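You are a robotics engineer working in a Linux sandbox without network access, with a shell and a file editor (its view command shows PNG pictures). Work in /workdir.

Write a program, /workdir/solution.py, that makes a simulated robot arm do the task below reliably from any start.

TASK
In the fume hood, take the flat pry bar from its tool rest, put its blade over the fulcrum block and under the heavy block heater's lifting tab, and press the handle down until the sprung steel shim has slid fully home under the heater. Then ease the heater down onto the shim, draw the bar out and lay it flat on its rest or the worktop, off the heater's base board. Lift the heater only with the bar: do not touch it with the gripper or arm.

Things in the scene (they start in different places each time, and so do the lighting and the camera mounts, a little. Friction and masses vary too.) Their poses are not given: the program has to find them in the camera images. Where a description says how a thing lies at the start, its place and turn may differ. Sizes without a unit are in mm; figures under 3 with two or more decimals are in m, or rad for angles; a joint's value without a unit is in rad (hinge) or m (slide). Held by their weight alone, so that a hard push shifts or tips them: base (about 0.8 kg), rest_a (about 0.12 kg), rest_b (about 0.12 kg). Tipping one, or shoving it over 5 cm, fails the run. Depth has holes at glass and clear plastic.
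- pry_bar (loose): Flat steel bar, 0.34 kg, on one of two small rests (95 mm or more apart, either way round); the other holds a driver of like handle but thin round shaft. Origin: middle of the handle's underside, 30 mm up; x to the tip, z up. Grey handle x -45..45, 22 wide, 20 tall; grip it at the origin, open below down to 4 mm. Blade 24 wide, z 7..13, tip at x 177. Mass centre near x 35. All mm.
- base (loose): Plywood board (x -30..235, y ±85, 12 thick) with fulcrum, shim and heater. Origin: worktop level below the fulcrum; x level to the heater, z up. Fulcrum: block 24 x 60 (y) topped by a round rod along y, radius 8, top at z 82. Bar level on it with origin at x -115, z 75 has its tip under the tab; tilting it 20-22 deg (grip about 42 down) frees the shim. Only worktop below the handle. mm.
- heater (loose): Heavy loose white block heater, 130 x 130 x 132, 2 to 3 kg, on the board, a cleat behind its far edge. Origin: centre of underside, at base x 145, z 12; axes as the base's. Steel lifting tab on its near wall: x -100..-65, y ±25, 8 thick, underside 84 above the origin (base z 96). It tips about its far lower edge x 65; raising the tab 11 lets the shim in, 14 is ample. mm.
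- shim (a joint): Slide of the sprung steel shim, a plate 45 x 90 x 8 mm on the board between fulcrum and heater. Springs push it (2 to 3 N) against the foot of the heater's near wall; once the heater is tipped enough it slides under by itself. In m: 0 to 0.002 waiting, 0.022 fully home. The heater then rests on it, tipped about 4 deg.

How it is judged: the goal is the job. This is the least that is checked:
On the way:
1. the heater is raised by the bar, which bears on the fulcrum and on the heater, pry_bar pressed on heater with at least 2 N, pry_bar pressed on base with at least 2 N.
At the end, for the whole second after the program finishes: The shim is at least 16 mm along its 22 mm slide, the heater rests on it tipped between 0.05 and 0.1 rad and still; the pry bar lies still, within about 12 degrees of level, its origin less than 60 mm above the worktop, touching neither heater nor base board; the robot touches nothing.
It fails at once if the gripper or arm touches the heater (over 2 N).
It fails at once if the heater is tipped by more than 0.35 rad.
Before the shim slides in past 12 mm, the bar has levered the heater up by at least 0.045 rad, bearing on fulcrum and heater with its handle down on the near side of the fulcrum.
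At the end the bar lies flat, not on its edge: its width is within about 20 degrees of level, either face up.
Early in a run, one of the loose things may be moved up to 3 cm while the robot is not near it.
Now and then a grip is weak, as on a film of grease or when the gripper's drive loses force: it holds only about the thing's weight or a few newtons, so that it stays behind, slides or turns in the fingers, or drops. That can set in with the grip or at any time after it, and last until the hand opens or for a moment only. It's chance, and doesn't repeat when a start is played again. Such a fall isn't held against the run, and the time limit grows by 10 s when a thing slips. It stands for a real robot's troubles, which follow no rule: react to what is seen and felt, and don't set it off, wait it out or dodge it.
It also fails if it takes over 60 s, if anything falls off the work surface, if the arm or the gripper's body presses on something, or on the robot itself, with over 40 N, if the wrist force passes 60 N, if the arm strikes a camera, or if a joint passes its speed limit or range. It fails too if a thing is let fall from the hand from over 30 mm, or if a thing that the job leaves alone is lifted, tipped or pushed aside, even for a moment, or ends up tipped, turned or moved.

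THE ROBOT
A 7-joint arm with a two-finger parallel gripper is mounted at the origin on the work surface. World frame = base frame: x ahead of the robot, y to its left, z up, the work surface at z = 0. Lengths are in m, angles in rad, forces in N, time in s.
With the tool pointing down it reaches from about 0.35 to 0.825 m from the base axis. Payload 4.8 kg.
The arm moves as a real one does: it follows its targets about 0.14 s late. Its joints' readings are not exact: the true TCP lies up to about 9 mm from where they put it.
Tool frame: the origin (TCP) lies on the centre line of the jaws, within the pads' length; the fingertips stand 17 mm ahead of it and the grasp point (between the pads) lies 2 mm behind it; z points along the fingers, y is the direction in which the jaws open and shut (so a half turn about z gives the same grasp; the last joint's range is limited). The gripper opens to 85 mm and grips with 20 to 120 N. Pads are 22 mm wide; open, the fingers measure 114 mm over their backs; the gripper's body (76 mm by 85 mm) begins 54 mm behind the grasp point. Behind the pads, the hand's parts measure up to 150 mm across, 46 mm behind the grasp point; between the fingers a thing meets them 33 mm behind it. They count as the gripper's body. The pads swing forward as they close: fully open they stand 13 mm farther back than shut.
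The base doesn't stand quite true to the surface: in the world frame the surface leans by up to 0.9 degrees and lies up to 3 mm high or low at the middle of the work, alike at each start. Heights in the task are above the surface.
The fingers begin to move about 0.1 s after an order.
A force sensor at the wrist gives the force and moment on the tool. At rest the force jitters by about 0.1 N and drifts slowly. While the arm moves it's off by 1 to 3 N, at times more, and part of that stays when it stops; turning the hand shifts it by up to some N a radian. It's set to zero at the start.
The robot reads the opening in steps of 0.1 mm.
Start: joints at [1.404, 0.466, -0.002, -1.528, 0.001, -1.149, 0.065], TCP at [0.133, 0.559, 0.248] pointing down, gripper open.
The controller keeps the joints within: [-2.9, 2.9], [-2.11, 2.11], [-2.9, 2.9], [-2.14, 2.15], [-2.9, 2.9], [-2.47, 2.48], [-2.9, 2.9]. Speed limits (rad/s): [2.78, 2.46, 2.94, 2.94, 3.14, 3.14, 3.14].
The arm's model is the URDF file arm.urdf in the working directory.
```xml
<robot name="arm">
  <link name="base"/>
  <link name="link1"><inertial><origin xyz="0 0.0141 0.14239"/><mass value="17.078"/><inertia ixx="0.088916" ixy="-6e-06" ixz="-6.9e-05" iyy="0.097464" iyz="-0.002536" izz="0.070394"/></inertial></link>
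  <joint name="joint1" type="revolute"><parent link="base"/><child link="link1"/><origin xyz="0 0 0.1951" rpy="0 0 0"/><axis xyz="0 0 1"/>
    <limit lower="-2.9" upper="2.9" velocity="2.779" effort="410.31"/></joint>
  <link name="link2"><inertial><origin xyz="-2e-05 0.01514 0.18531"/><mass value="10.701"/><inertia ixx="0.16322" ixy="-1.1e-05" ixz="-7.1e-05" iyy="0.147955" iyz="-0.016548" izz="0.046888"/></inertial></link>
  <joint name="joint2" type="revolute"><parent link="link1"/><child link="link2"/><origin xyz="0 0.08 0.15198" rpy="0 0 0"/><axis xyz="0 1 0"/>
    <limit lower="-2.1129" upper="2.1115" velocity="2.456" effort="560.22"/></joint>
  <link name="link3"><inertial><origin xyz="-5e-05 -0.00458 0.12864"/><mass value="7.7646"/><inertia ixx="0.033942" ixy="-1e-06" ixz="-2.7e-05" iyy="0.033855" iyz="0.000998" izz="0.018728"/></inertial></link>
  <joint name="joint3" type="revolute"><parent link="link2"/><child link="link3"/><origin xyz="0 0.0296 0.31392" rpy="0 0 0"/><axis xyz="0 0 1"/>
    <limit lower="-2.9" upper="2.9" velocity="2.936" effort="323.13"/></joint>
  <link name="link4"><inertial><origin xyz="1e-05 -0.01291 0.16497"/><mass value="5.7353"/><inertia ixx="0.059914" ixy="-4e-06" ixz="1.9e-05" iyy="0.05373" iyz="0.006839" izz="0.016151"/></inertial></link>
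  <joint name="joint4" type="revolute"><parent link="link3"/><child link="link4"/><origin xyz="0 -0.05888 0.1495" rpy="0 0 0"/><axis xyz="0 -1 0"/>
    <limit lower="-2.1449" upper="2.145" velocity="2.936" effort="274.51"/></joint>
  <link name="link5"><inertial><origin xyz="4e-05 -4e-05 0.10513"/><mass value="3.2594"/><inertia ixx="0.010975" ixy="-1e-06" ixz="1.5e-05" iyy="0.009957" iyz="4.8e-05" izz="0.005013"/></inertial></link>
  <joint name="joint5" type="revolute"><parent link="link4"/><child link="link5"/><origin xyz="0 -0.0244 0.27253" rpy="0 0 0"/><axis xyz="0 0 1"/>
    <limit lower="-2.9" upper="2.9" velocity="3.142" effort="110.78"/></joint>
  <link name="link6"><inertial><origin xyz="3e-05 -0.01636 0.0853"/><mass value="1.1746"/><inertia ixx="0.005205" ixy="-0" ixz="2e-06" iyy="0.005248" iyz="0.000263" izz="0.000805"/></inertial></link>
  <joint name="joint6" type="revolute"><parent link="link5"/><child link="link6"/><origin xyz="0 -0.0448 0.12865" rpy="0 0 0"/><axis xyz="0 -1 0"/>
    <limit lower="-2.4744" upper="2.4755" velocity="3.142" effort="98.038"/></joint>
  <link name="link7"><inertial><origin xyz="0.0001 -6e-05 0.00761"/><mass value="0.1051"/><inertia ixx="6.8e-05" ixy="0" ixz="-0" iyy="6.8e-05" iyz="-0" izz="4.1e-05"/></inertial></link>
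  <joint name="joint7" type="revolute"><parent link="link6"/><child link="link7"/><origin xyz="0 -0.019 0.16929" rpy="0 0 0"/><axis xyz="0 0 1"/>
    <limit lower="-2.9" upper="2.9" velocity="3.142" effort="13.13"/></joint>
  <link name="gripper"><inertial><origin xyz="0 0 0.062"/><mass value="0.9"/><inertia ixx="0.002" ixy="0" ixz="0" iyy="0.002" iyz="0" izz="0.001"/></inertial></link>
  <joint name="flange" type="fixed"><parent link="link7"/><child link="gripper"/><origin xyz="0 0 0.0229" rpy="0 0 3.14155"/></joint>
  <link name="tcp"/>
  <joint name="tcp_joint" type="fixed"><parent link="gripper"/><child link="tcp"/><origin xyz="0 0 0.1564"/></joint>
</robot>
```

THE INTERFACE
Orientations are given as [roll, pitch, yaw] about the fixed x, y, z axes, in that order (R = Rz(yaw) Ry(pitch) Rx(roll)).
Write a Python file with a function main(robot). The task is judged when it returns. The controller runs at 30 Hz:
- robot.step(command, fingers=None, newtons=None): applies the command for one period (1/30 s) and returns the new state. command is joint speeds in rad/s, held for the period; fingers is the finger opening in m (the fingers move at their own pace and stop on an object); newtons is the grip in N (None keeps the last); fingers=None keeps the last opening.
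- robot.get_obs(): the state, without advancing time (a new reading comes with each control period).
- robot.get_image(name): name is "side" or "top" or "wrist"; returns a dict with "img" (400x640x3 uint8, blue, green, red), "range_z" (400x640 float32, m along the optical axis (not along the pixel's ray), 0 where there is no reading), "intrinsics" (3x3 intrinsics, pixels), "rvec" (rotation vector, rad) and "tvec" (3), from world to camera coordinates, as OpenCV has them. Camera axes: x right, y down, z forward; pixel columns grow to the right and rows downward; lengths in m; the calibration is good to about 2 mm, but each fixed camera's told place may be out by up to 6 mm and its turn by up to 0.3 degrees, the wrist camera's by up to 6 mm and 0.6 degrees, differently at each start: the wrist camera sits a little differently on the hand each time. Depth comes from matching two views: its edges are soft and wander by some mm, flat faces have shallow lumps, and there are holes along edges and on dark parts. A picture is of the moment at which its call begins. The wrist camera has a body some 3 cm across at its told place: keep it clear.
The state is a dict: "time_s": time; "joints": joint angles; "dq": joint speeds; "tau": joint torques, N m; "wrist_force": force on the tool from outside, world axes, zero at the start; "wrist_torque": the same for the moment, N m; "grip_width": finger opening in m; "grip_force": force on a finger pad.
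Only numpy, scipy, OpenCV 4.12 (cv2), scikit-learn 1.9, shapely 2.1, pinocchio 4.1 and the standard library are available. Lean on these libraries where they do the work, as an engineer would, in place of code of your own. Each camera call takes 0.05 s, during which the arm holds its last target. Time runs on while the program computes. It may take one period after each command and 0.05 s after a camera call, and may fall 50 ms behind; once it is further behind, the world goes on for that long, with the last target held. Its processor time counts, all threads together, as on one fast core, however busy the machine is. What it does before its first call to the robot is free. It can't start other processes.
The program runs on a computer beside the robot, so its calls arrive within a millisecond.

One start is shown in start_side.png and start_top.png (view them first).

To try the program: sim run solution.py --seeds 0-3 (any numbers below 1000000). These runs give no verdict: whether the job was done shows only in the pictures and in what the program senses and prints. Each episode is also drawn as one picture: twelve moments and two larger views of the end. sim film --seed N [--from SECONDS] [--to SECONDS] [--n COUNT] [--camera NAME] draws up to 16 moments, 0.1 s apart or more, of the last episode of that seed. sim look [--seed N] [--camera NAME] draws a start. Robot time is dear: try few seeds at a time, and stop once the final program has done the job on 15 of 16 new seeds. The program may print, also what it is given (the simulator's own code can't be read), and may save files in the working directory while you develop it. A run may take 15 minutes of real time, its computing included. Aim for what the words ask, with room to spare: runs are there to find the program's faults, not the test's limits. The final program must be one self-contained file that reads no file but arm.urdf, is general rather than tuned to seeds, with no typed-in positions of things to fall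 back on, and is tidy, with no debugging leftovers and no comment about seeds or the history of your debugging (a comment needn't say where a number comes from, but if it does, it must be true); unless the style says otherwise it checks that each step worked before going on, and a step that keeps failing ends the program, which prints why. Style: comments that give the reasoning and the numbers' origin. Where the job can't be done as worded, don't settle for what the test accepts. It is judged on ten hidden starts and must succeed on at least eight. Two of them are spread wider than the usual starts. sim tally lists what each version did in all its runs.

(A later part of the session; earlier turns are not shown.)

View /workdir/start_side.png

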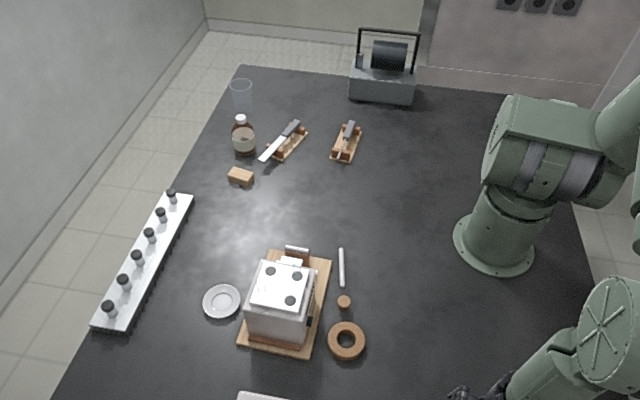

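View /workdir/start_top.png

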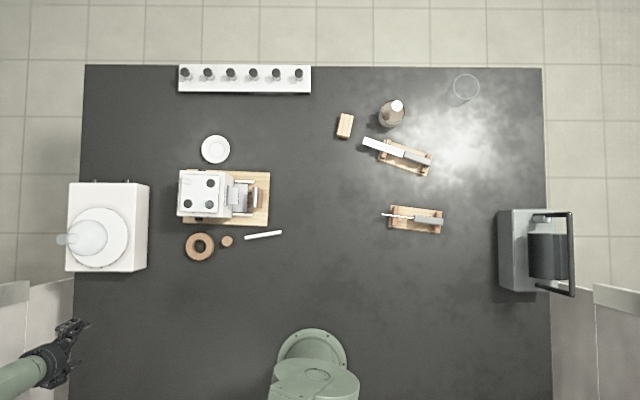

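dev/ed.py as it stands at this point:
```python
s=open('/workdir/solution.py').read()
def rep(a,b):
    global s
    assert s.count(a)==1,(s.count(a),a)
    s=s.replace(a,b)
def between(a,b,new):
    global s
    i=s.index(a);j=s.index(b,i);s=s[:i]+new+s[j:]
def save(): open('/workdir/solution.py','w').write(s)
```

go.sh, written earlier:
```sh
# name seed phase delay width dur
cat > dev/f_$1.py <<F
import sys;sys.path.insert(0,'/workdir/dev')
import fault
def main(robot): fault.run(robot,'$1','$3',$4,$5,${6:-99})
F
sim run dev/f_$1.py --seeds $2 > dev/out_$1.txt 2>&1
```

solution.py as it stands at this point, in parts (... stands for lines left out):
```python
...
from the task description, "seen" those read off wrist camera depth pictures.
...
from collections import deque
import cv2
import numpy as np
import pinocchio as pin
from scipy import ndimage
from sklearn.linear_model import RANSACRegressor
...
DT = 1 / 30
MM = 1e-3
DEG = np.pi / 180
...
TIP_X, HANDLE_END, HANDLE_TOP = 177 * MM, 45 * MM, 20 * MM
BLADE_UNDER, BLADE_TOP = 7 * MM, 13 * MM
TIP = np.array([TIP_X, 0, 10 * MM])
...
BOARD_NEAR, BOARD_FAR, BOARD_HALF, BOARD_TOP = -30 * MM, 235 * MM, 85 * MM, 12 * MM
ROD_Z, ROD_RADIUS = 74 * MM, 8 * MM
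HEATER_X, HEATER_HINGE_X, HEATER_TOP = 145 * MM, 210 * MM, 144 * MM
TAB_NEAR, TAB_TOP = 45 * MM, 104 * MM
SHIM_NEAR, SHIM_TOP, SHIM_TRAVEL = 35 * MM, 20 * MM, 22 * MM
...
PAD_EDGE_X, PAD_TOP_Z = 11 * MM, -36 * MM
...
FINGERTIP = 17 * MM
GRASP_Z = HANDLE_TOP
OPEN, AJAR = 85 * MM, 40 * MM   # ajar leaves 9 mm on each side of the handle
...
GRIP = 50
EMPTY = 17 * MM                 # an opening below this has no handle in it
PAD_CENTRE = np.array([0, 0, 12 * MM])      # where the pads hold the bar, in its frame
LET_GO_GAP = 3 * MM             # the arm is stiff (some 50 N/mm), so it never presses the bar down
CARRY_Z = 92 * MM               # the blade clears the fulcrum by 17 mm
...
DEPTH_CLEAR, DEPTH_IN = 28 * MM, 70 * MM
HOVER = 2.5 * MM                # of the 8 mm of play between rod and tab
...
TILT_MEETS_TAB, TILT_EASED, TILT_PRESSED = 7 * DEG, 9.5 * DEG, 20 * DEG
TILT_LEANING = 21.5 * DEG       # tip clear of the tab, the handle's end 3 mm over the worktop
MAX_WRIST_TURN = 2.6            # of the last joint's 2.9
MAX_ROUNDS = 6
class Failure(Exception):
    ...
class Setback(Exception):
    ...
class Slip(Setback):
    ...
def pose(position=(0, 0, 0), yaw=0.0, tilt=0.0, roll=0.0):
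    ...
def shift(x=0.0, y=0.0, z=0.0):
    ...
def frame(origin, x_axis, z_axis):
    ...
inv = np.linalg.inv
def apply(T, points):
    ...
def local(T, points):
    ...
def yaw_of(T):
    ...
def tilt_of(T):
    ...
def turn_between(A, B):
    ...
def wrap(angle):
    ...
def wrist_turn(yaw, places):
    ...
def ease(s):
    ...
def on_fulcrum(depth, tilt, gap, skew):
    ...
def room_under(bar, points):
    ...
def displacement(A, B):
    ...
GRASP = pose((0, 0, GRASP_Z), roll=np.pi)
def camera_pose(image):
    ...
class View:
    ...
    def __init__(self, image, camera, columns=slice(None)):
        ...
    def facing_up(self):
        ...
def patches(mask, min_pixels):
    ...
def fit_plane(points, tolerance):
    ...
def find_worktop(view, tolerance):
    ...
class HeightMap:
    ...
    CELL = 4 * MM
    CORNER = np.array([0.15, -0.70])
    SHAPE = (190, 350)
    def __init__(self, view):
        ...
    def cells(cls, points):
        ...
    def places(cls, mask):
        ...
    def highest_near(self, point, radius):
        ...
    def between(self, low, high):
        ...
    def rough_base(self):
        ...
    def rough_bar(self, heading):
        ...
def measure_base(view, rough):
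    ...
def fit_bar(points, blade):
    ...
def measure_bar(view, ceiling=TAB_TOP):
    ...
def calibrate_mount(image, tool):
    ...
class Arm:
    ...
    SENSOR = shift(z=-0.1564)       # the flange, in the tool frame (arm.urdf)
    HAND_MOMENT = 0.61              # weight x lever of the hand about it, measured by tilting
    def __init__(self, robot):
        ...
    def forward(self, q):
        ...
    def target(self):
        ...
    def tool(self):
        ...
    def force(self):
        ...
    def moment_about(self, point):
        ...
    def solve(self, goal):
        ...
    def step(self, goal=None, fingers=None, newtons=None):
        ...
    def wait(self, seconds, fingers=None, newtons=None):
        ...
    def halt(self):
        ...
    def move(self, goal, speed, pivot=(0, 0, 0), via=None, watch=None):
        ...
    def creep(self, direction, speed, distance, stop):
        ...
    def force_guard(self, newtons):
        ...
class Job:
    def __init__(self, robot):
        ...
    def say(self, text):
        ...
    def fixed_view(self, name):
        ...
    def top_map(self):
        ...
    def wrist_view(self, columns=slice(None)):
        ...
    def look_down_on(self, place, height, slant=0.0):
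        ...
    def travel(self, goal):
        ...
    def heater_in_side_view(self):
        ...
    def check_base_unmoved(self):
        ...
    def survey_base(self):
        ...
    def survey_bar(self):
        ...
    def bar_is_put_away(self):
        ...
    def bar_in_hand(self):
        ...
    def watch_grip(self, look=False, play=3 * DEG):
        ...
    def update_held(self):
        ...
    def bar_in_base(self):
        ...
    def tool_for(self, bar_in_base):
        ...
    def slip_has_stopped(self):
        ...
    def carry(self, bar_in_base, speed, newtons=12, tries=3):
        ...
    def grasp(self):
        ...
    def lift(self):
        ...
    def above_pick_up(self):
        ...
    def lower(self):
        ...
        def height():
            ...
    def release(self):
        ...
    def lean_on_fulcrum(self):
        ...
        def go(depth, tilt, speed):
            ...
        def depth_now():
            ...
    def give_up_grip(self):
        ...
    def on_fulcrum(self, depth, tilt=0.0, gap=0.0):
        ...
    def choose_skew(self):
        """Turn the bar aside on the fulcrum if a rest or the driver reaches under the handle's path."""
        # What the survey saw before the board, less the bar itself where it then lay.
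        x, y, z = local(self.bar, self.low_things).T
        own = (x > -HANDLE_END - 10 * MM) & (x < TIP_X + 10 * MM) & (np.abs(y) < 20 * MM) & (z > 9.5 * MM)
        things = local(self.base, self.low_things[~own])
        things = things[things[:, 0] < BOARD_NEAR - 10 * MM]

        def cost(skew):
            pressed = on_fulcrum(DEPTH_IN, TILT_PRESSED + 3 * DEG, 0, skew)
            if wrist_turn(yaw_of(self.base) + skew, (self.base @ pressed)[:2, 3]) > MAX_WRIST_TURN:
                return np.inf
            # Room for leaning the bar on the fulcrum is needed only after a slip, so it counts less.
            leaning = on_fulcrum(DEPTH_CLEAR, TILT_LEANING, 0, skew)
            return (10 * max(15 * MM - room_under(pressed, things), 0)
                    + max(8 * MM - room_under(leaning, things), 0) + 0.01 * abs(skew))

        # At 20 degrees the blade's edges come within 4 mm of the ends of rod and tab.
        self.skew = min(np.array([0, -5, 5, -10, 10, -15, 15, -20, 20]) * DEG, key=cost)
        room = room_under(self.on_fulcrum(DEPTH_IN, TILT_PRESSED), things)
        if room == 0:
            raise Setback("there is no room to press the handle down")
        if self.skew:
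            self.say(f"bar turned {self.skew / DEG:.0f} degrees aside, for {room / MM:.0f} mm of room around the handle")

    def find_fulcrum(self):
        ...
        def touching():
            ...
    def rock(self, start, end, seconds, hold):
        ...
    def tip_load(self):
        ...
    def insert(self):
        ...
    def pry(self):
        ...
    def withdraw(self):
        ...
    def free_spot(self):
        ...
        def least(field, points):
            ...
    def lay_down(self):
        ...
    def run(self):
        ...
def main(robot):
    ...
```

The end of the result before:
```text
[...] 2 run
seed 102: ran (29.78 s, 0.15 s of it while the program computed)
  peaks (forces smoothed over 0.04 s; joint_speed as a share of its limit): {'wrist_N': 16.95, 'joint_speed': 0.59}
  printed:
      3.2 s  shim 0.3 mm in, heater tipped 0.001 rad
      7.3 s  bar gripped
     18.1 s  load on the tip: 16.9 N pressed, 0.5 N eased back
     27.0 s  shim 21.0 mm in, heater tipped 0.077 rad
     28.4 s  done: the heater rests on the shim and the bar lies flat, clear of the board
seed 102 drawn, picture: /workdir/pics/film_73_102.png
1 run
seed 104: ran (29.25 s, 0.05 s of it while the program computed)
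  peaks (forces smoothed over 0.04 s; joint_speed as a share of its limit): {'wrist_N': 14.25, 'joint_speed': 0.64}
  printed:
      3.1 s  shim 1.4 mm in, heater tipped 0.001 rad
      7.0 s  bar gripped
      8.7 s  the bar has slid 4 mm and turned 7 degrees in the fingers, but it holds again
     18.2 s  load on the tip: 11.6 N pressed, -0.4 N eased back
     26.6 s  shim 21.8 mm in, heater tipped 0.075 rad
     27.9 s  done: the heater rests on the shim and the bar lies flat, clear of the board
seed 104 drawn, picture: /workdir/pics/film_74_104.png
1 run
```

```bash
cd /workdir; python - <<'E'
import sys;sys.path.insert(0,'dev')
from ed import *
rep("(np.abs(y) < 20 * MM) & (z > 9.5 * MM)","(np.abs(y) < 20 * MM) & (z > -5 * MM)")
save()
E
cp pics/film_76_103.png m.png; bash dev/go.sh E 103 pry 0.3 .02197 & bash dev/go.sh F 1 find_fulcrum 0.3 .02196 & wait; cat dev/out_E.txt dev/out_F.txt; python -c "
import cv2,glob,os,numpy as np
g=lambda s:cv2.imread(max(glob.glob(f'pics/film_*_{s}.png'),key=os.path.getmtime))
cv2.imwrite('w.png',np.hstack([g(103),g(1)]))"
```

View /workdir/m.png

View /workdir/w.png

```text
seed 103: ran (51.03 s, 0.26 s of it while the program computed)
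  peaks (forces smoothed over 0.04 s; joint_speed as a share of its limit): {'wrist_N': 16.65, 'joint_speed': 0.67}
  printed:
      3.0 s  shim 1.3 mm in, heater tipped -0.001 rad
      7.4 s  bar gripped
      7.9 s  setback: the bar has slid 7 mm and turned 4 degrees in the fingers
     11.1 s  shim 1.3 mm in, heater tipped -0.000 rad
     15.5 s  bar gripped
     16.7 s  bar turned -10 degrees aside, for 23 mm of room around the handle
     22.1 ** FAULT
     22.6 s  setback: the bar has slid 12 mm and turned 5 degrees in the fingers
     26.0 s  shim 1.2 mm in, heater tipped -0.000 rad
     29.5 s  bar gripped
     30.9 s  bar turned -10 degrees aside, for 28 mm of room around the handle
     40.0 s  load on the tip: 11.5 N pressed, 0.5 N eased back
     48.3 s  shim 21.6 mm in, heater tipped 0.075 rad
     49.6 s  done: the heater rests on the shim and the bar lies flat, clear of the board
seed 103 drawn, picture: /workdir/pics/film_77_103.png
1 run
seed 1: ran (39.7 s, 0.1 s of it while the program computed)
  peaks (forces smoothed over 0.04 s; joint_speed as a share of its limit): {'wrist_N': 22.17, 'joint_speed': 0.74}
  printed:
      3.0 s  shim 0.8 mm in, heater tipped -0.003 rad
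      7.0 s  bar gripped
      8.2 s  bar turned -15 degrees aside, for 30 mm of room around the handle
      9.4 ** FAULT
      9.8 s  setback: the bar has slid 17 mm and turned 4 degrees in the fingers
     13.7 s  shim 0.7 mm in, heater tipped -0.003 rad
     17.5 s  bar gripped
     19.0 s  bar turned -15 degrees aside, for 30 mm of room around the handle
     28.3 s  load on the tip: 11.3 N pressed, -0.6 N eased back
     37.0 s  shim 20.8 mm in, heater tipped 0.072 rad
     38.4 s  done: the heater rests on the shim and the bar lies flat, clear of the board
seed 1 drawn, picture: /workdir/pics/film_78_1.png
1 run
```

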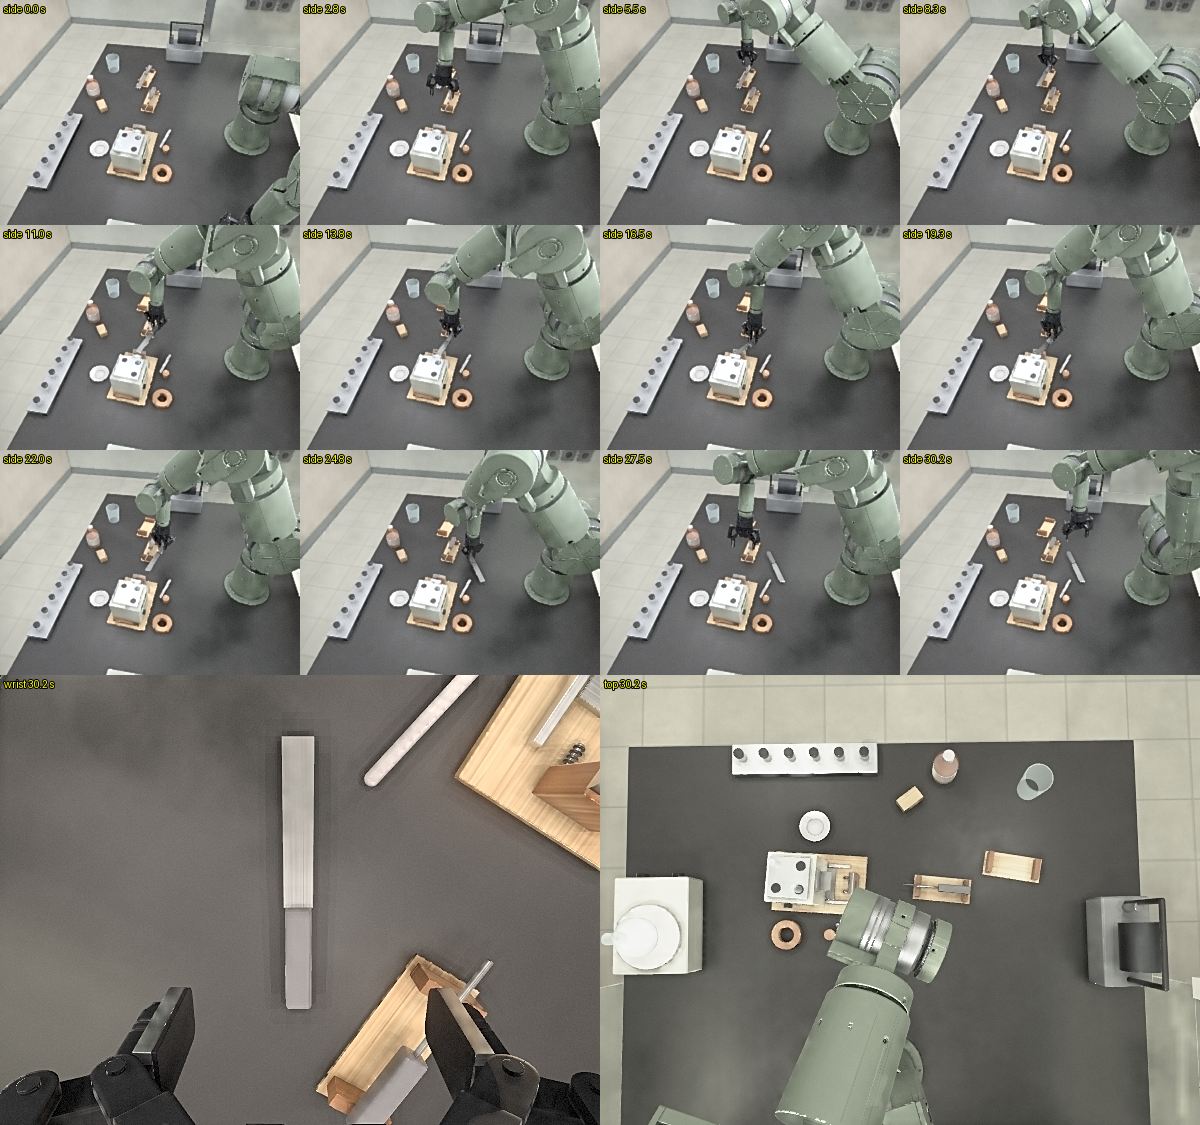

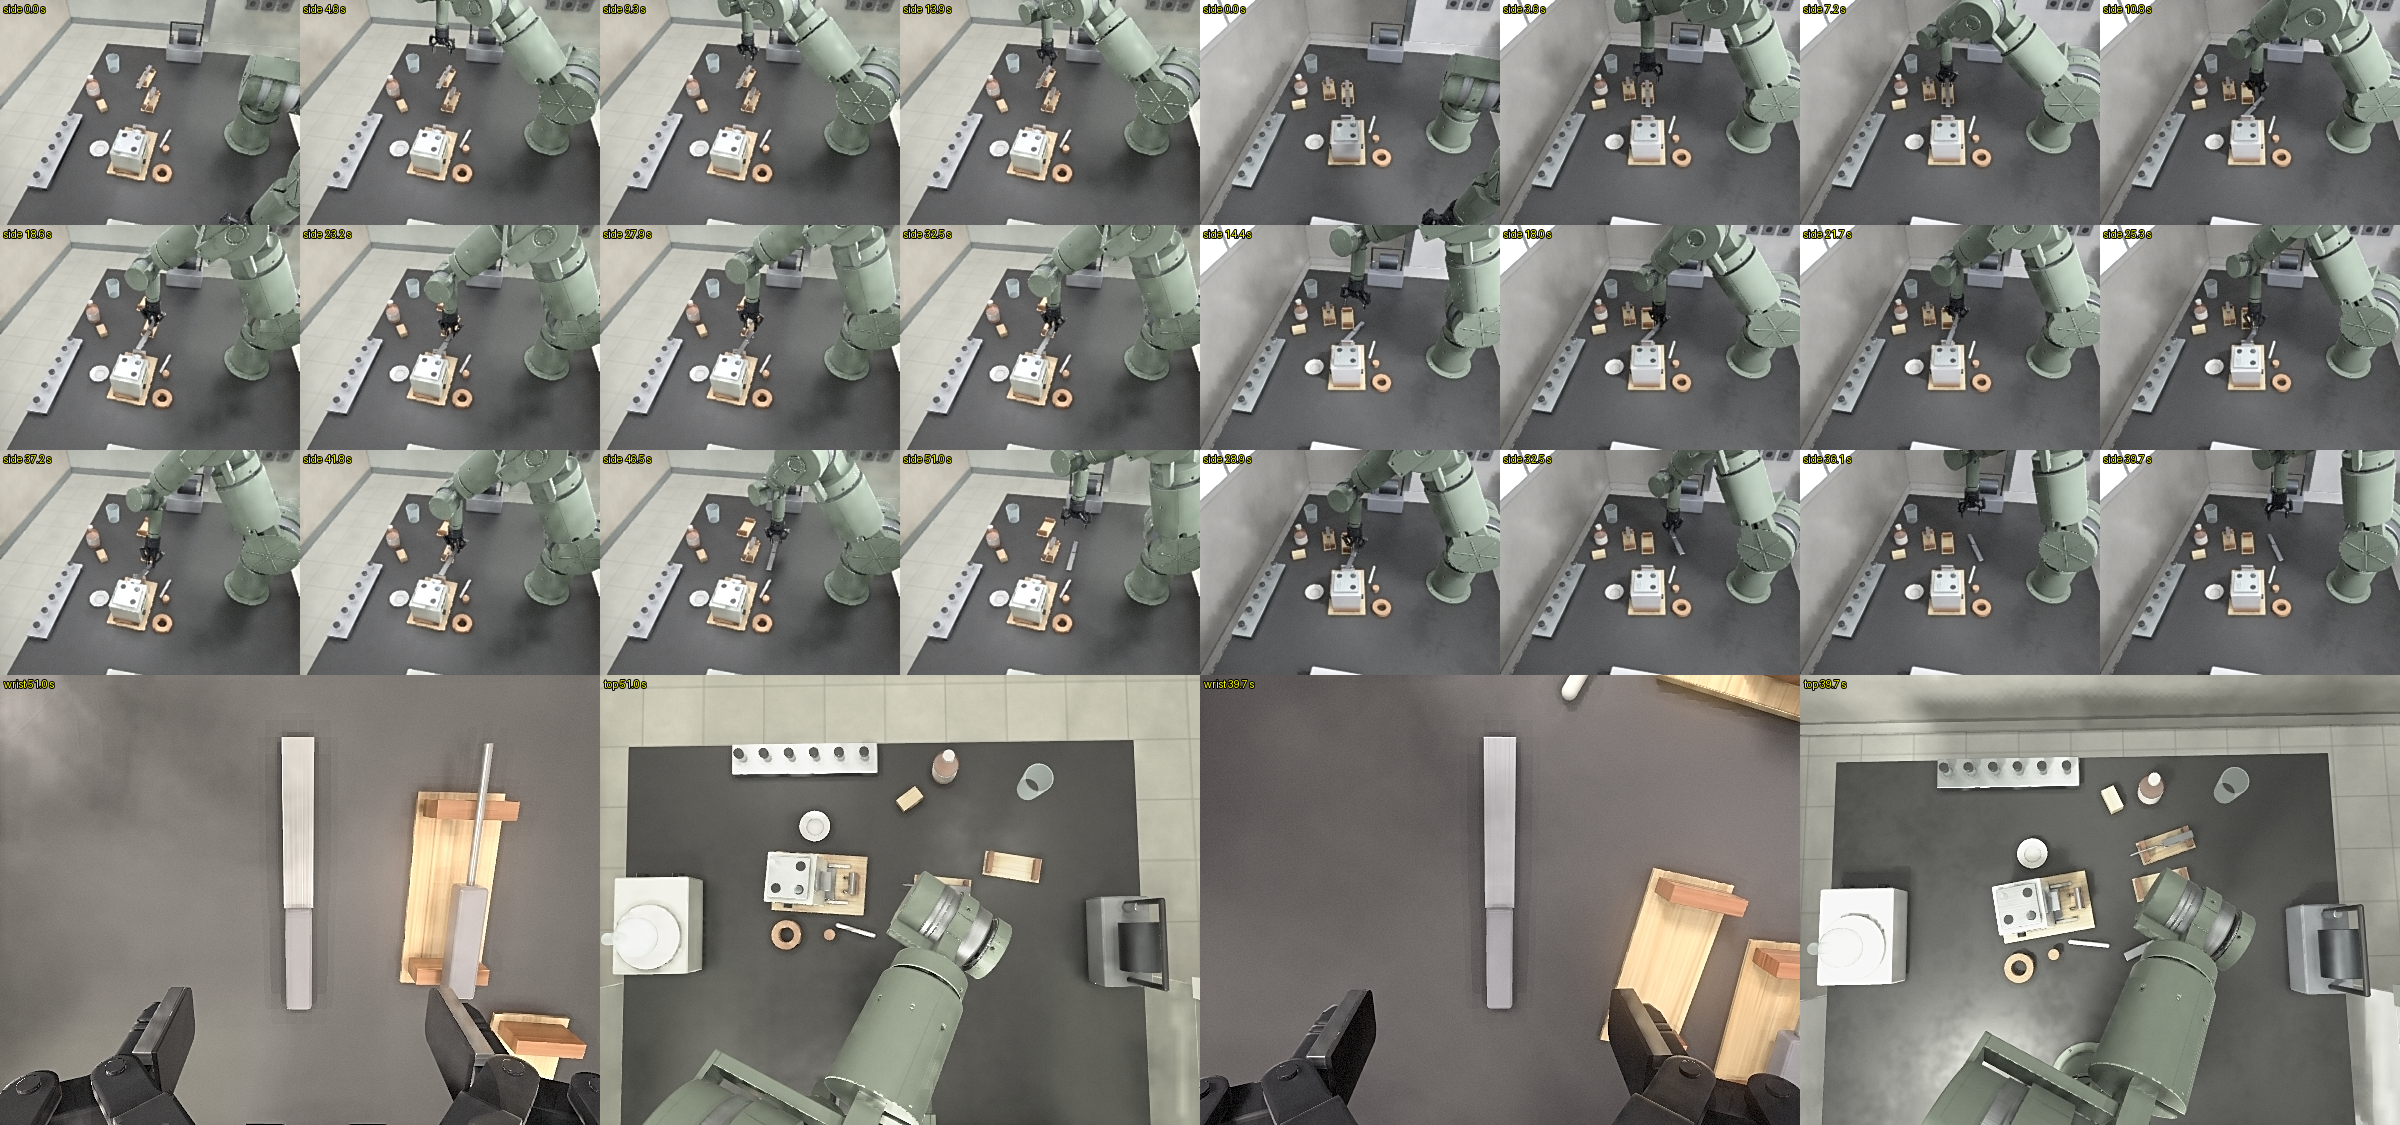

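```bash
cd /workdir; sed -i "s/edges come within 4 mm of the ends/edges come to 3 or 4 mm from the ends/" solution.py; grep -n "dbg\|seed\|print(" solution.py; sim run solution.py --seeds 200-215 | grep -v "drawn\|printed:\|bar gripped"; cat > dev/sheet.py <<'E'
import cv2,glob,os,numpy as np
for name,rng in (('m.png',range(200,208)),('w.png',range(208,216))):
    out=[]
    for s in rng:
        im=cv2.imread(max(glob.glob(f'pics/film_*_{s}.png'),key=os.path.getmtime))
        first=im[0:225,0:300];last=im[450:675,900:1200]
        t=np.hstack([cv2.resize(first[20:215,20:240],(400,355)),cv2.resize(last[20:215,20:240],(400,355)),cv2.resize(im[675:,:600],(200,355))])
        cv2.putText(t,str(s),(5,25),0,.8,(0,255,255),2);out.append(t)
    cv2.imwrite(name,np.vstack([np.hstack(out[i:i+2]) for i in range(0,8,2)]))
E
python dev/sheet.py
```

View /workdir/m.png

View /workdir/w.png

```text
561:        print(f"{self.arm.obs['time_s']:5.1f} s  {text}")
1038:        print(f"giving up: {failure}")
seed 200: ran (30.93 s, 0.2 s of it while the program computed)
  peaks (forces smoothed over 0.04 s; joint_speed as a share of its limit): {'wrist_N': 19.26, 'joint_speed': 0.61}
      3.0 s  shim 0.6 mm in, heater tipped 0.001 rad
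     19.6 s  load on the tip: 13.4 N pressed, 0.8 N eased back
     28.2 s  shim 21.5 mm in, heater tipped 0.076 rad
     29.6 s  done: the heater rests on the shim and the bar lies flat, clear of the board
seed 201: ran (31.5 s, 0.13 s of it while the program computed)
  peaks (forces smoothed over 0.04 s; joint_speed as a share of its limit): {'wrist_N': 12.78, 'joint_speed': 0.7}
      3.2 s  shim 1.7 mm in, heater tipped 0.001 rad
     18.6 s  load on the tip: 11.7 N pressed, 1.3 N eased back
     28.6 s  shim 21.2 mm in, heater tipped 0.076 rad
     30.1 s  done: the heater rests on the shim and the bar lies flat, clear of the board
seed 202: ran (30.71 s, 0.12 s of it while the program computed)
  peaks (forces smoothed over 0.04 s; joint_speed as a share of its limit): {'wrist_N': 13.8, 'joint_speed': 0.72}
      2.9 s  shim 1.0 mm in, heater tipped -0.000 rad
      8.5 s  the bar has slid 4 mm and turned 6 degrees in the fingers, but it holds again
     19.1 s  load on the tip: 11.0 N pressed, -1.4 N eased back
     28.0 s  shim 21.4 mm in, heater tipped 0.075 rad
     29.4 s  done: the heater rests on the shim and the bar lies flat, clear of the board
seed 203: ran (30.82 s, 0.17 s of it while the program computed)
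  peaks (forces smoothed over 0.04 s; joint_speed as a share of its limit): {'wrist_N': 13.49, 'joint_speed': 0.73}
      2.8 s  shim 0.7 mm in, heater tipped -0.001 rad
     19.3 s  load on the tip: 10.2 N pressed, -0.6 N eased back
     28.1 s  shim 21.3 mm in, heater tipped 0.074 rad
     29.5 s  done: the heater rests on the shim and the bar lies flat, clear of the board
seed 204: ran (30.92 s, 0.17 s of it while the program computed)
  peaks (forces smoothed over 0.04 s; joint_speed as a share of its limit): {'wrist_N': 17.23, 'joint_speed': 0.69}
      2.8 s  shim 1.3 mm in, heater tipped 0.001 rad
     19.9 s  load on the tip: 9.6 N pressed, 0.5 N eased back
     28.3 s  shim 21.0 mm in, heater tipped 0.076 rad
     29.6 s  done: the heater rests on the shim and the bar lies flat, clear of the board
seed 205: ran (30.58 s, 0.08 s of it while the program computed)
  peaks (forces smoothed over 0.04 s; joint_speed as a share of its limit): {'wrist_N': 11.84, 'joint_speed': 0.7}
      2.7 s  shim 1.0 mm in, heater tipped 0.001 rad
     19.4 s  load on the tip: 8.2 N pressed, 0.3 N eased back
     28.0 s  shim 20.8 mm in, heater tipped 0.076 rad
     29.2 s  done: the heater rests on the shim and the bar lies flat, clear of the board
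seed 206: ran (38.33 s, 0.19 s of it while the program computed)
  peaks (forces smoothed over 0.04 s; joint_speed as a share of its limit): {'wrist_N': 28.26, 'joint_speed': 0.69}
      3.3 s  shim 1.3 mm in, heater tipped 0.002 rad
      7.9 s  setback: the bar has slid 2 mm and turned 6 degrees in the fingers
     12.0 s  shim 1.1 mm in, heater tipped 0.002 rad
     27.4 s  load on the tip: 11.0 N pressed, 0.4 N eased back
     35.8 s  shim 21.7 mm in, heater tipped 0.078 rad
     37.0 s  done: the heater rests on the shim and the bar lies flat, clear of the board
seed 207: ran (29.67 s, 0.15 s of it while the program computed)
  peaks (forces smoothed over 0.04 s; joint_speed as a share of its limit): {'wrist_N': 14.75, 'joint_speed': 0.69}
      3.0 s  shim 1.3 mm in, heater tipped -0.001 rad
      9.4 s  the bar has slid 3 mm and turned 5 degrees in the fingers, but it holds again
     18.9 s  load on the tip: 10.3 N pressed, 0.7 N eased back
     27.0 s  shim 20.9 mm in, heater tipped 0.074 rad
     28.3 s  done: the heater rests on the shim and the bar lies flat, clear of the board
seed 208: ran (30.87 s, 0.2 s of it while the program computed)
  peaks (forces smoothed over 0.04 s; joint_speed as a share of its limit): {'wrist_N': 13.43, 'joint_speed': 0.74}
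      3.2 s  shim 0.4 mm in, heater tipped -0.002 rad
     19.4 s  load on the tip: 13.3 N pressed, 0.7 N eased back
     28.3 s  shim 20.6 mm in, heater tipped 0.073 rad
     29.5 s  done: the heater rests on the shim and the bar lies flat, clear of the board
seed 209: ran (37.84 s, 0.09 s of it while the program computed)
  peaks (forces smoothed over 0.04 s; joint_speed as a share of its limit): {'wrist_N': 23.56, 'joint_speed': 0.74}
      3.0 s  shim 1.1 mm in, heater tipped -0.000 rad
      7.6 s  setback: the bar has slid 2 mm and turned 6 degrees in the fingers
     11.8 s  shim 0.8 mm in, heater tipped -0.000 rad
     26.8 s  load on the tip: 11.7 N pressed, 0.9 N eased back
     35.2 s  shim 21.2 mm in, heater tipped 0.075 rad
     36.5 s  done: the heater rests on the shim and the bar lies flat, clear of the board
seed 210: ran (32.12 s, 0.15 s of it while the program computed)
  peaks (forces smoothed over 0.04 s; joint_speed as a share of its limit): {'wrist_N': 17.6, 'joint_speed': 0.62}
      3.9 s  shim 1.2 mm in, heater tipped -0.001 rad
     20.5 s  load on the tip: 10.5 N pressed, 0.9 N eased back
     29.4 s  shim 21.3 mm in, heater tipped 0.074 rad
     30.8 s  done: the heater rests on the shim and the bar lies flat, clear of the board
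seed 211: ran (31.2 s, 0.15 s of it while the program computed)
  peaks (forces smoothed over 0.04 s; joint_speed as a share of its limit): {'wrist_N': 14.6, 'joint_speed': 0.67}
      3.1 s  shim 1.0 mm in, heater tipped -0.001 rad
     19.8 s  load on the tip: 10.9 N pressed, 0.9 N eased back
     28.6 s  shim 20.9 mm in, heater tipped 0.073 rad
     29.9 s  done: the heater rests on the shim and the bar lies flat, clear of the board
seed 212: stopped at 0.05 s: the program stopped with an error, or used up its computing time (0.05 s)
  peaks (forces smoothed over 0.04 s; joint_speed as a share of its limit): {'wrist_N': 0.02, 'joint_speed': 0.0}
    Traceback (most recent call last):
      File "/workdir/solution.py", line 1036, in main
        Job(robot).run()
        ~~~^^^^^^^
      File "/workdir/solution.py", line 549, in __init__
        self.mount = calibrate_mount(robot.get_image("wrist"), self.arm.tool)
                     ~~~~~~~~~~~~~~~^^^^^^^^^^^^^^^^^^^^^^^^^^^^^^^^^^^^^^^^^
      File "/workdir/solution.py", line 413, in calibrate_mount
        corners.append((edge, face, np.percentile(z[upper], 10)))
                                    ~~~~~~~~~~~~~^^^^^^^^^^^^^^
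    IndexError: index -1 is out of bounds for axis 0 with size 0
seed 213: ran (30.15 s, 0.18 s of it while the program computed)
  peaks (forces smoothed over 0.04 s; joint_speed as a share of its limit): {'wrist_N': 17.19, 'joint_speed': 0.63}
      3.0 s  shim 1.0 mm in, heater tipped 0.001 rad
     18.9 s  load on the tip: 16.9 N pressed, 1.4 N eased back
     27.6 s  shim 20.7 mm in, heater tipped 0.075 rad
     28.8 s  done: the heater rests on the shim and the bar lies flat, clear of the board
seed 214: ran (32.14 s, 0.19 s of it while the program computed)
  peaks (forces smoothed over 0.04 s; joint_speed as a share of its limit): {'wrist_N': 11.87, 'joint_speed': 0.66}
      3.1 s  shim 1.6 mm in, heater tipped 0.005 rad
     20.2 s  load on the tip: 11.3 N pressed, 0.9 N eased back
     29.4 s  shim 21.4 mm in, heater tipped 0.081 rad
     30.8 s  done: the heater rests on the shim and the bar lies flat, clear of the board
seed 215: ran (31.2 s, 0.13 s of it while the program computed)
  peaks (forces smoothed over 0.04 s; joint_speed as a share of its limit): {'wrist_N': 11.92, 'joint_speed': 0.64}
      3.3 s  shim 0.7 mm in, heater tipped -0.001 rad
     19.3 s  load on the tip: 9.9 N pressed, 0.1 N eased back
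     28.5 s  shim 21.2 mm in, heater tipped 0.074 rad
     29.9 s  done: the heater rests on the shim and the bar lies flat, clear of the board
16 run
Traceback (most recent call last):
  File "/workdir/dev/sheet.py", line 5, in <module>
    im=cv2.imread(max(glob.glob(f'pics/film_*_{s}.png'),key=os.path.getmtime))
                  ~~~^^^^^^^^^^^^^^^^^^^^^^^^^^^^^^^^^^^^^^^^^^^^^^^^^^^^^^^^
ValueError: max() iterable argument is empty
```

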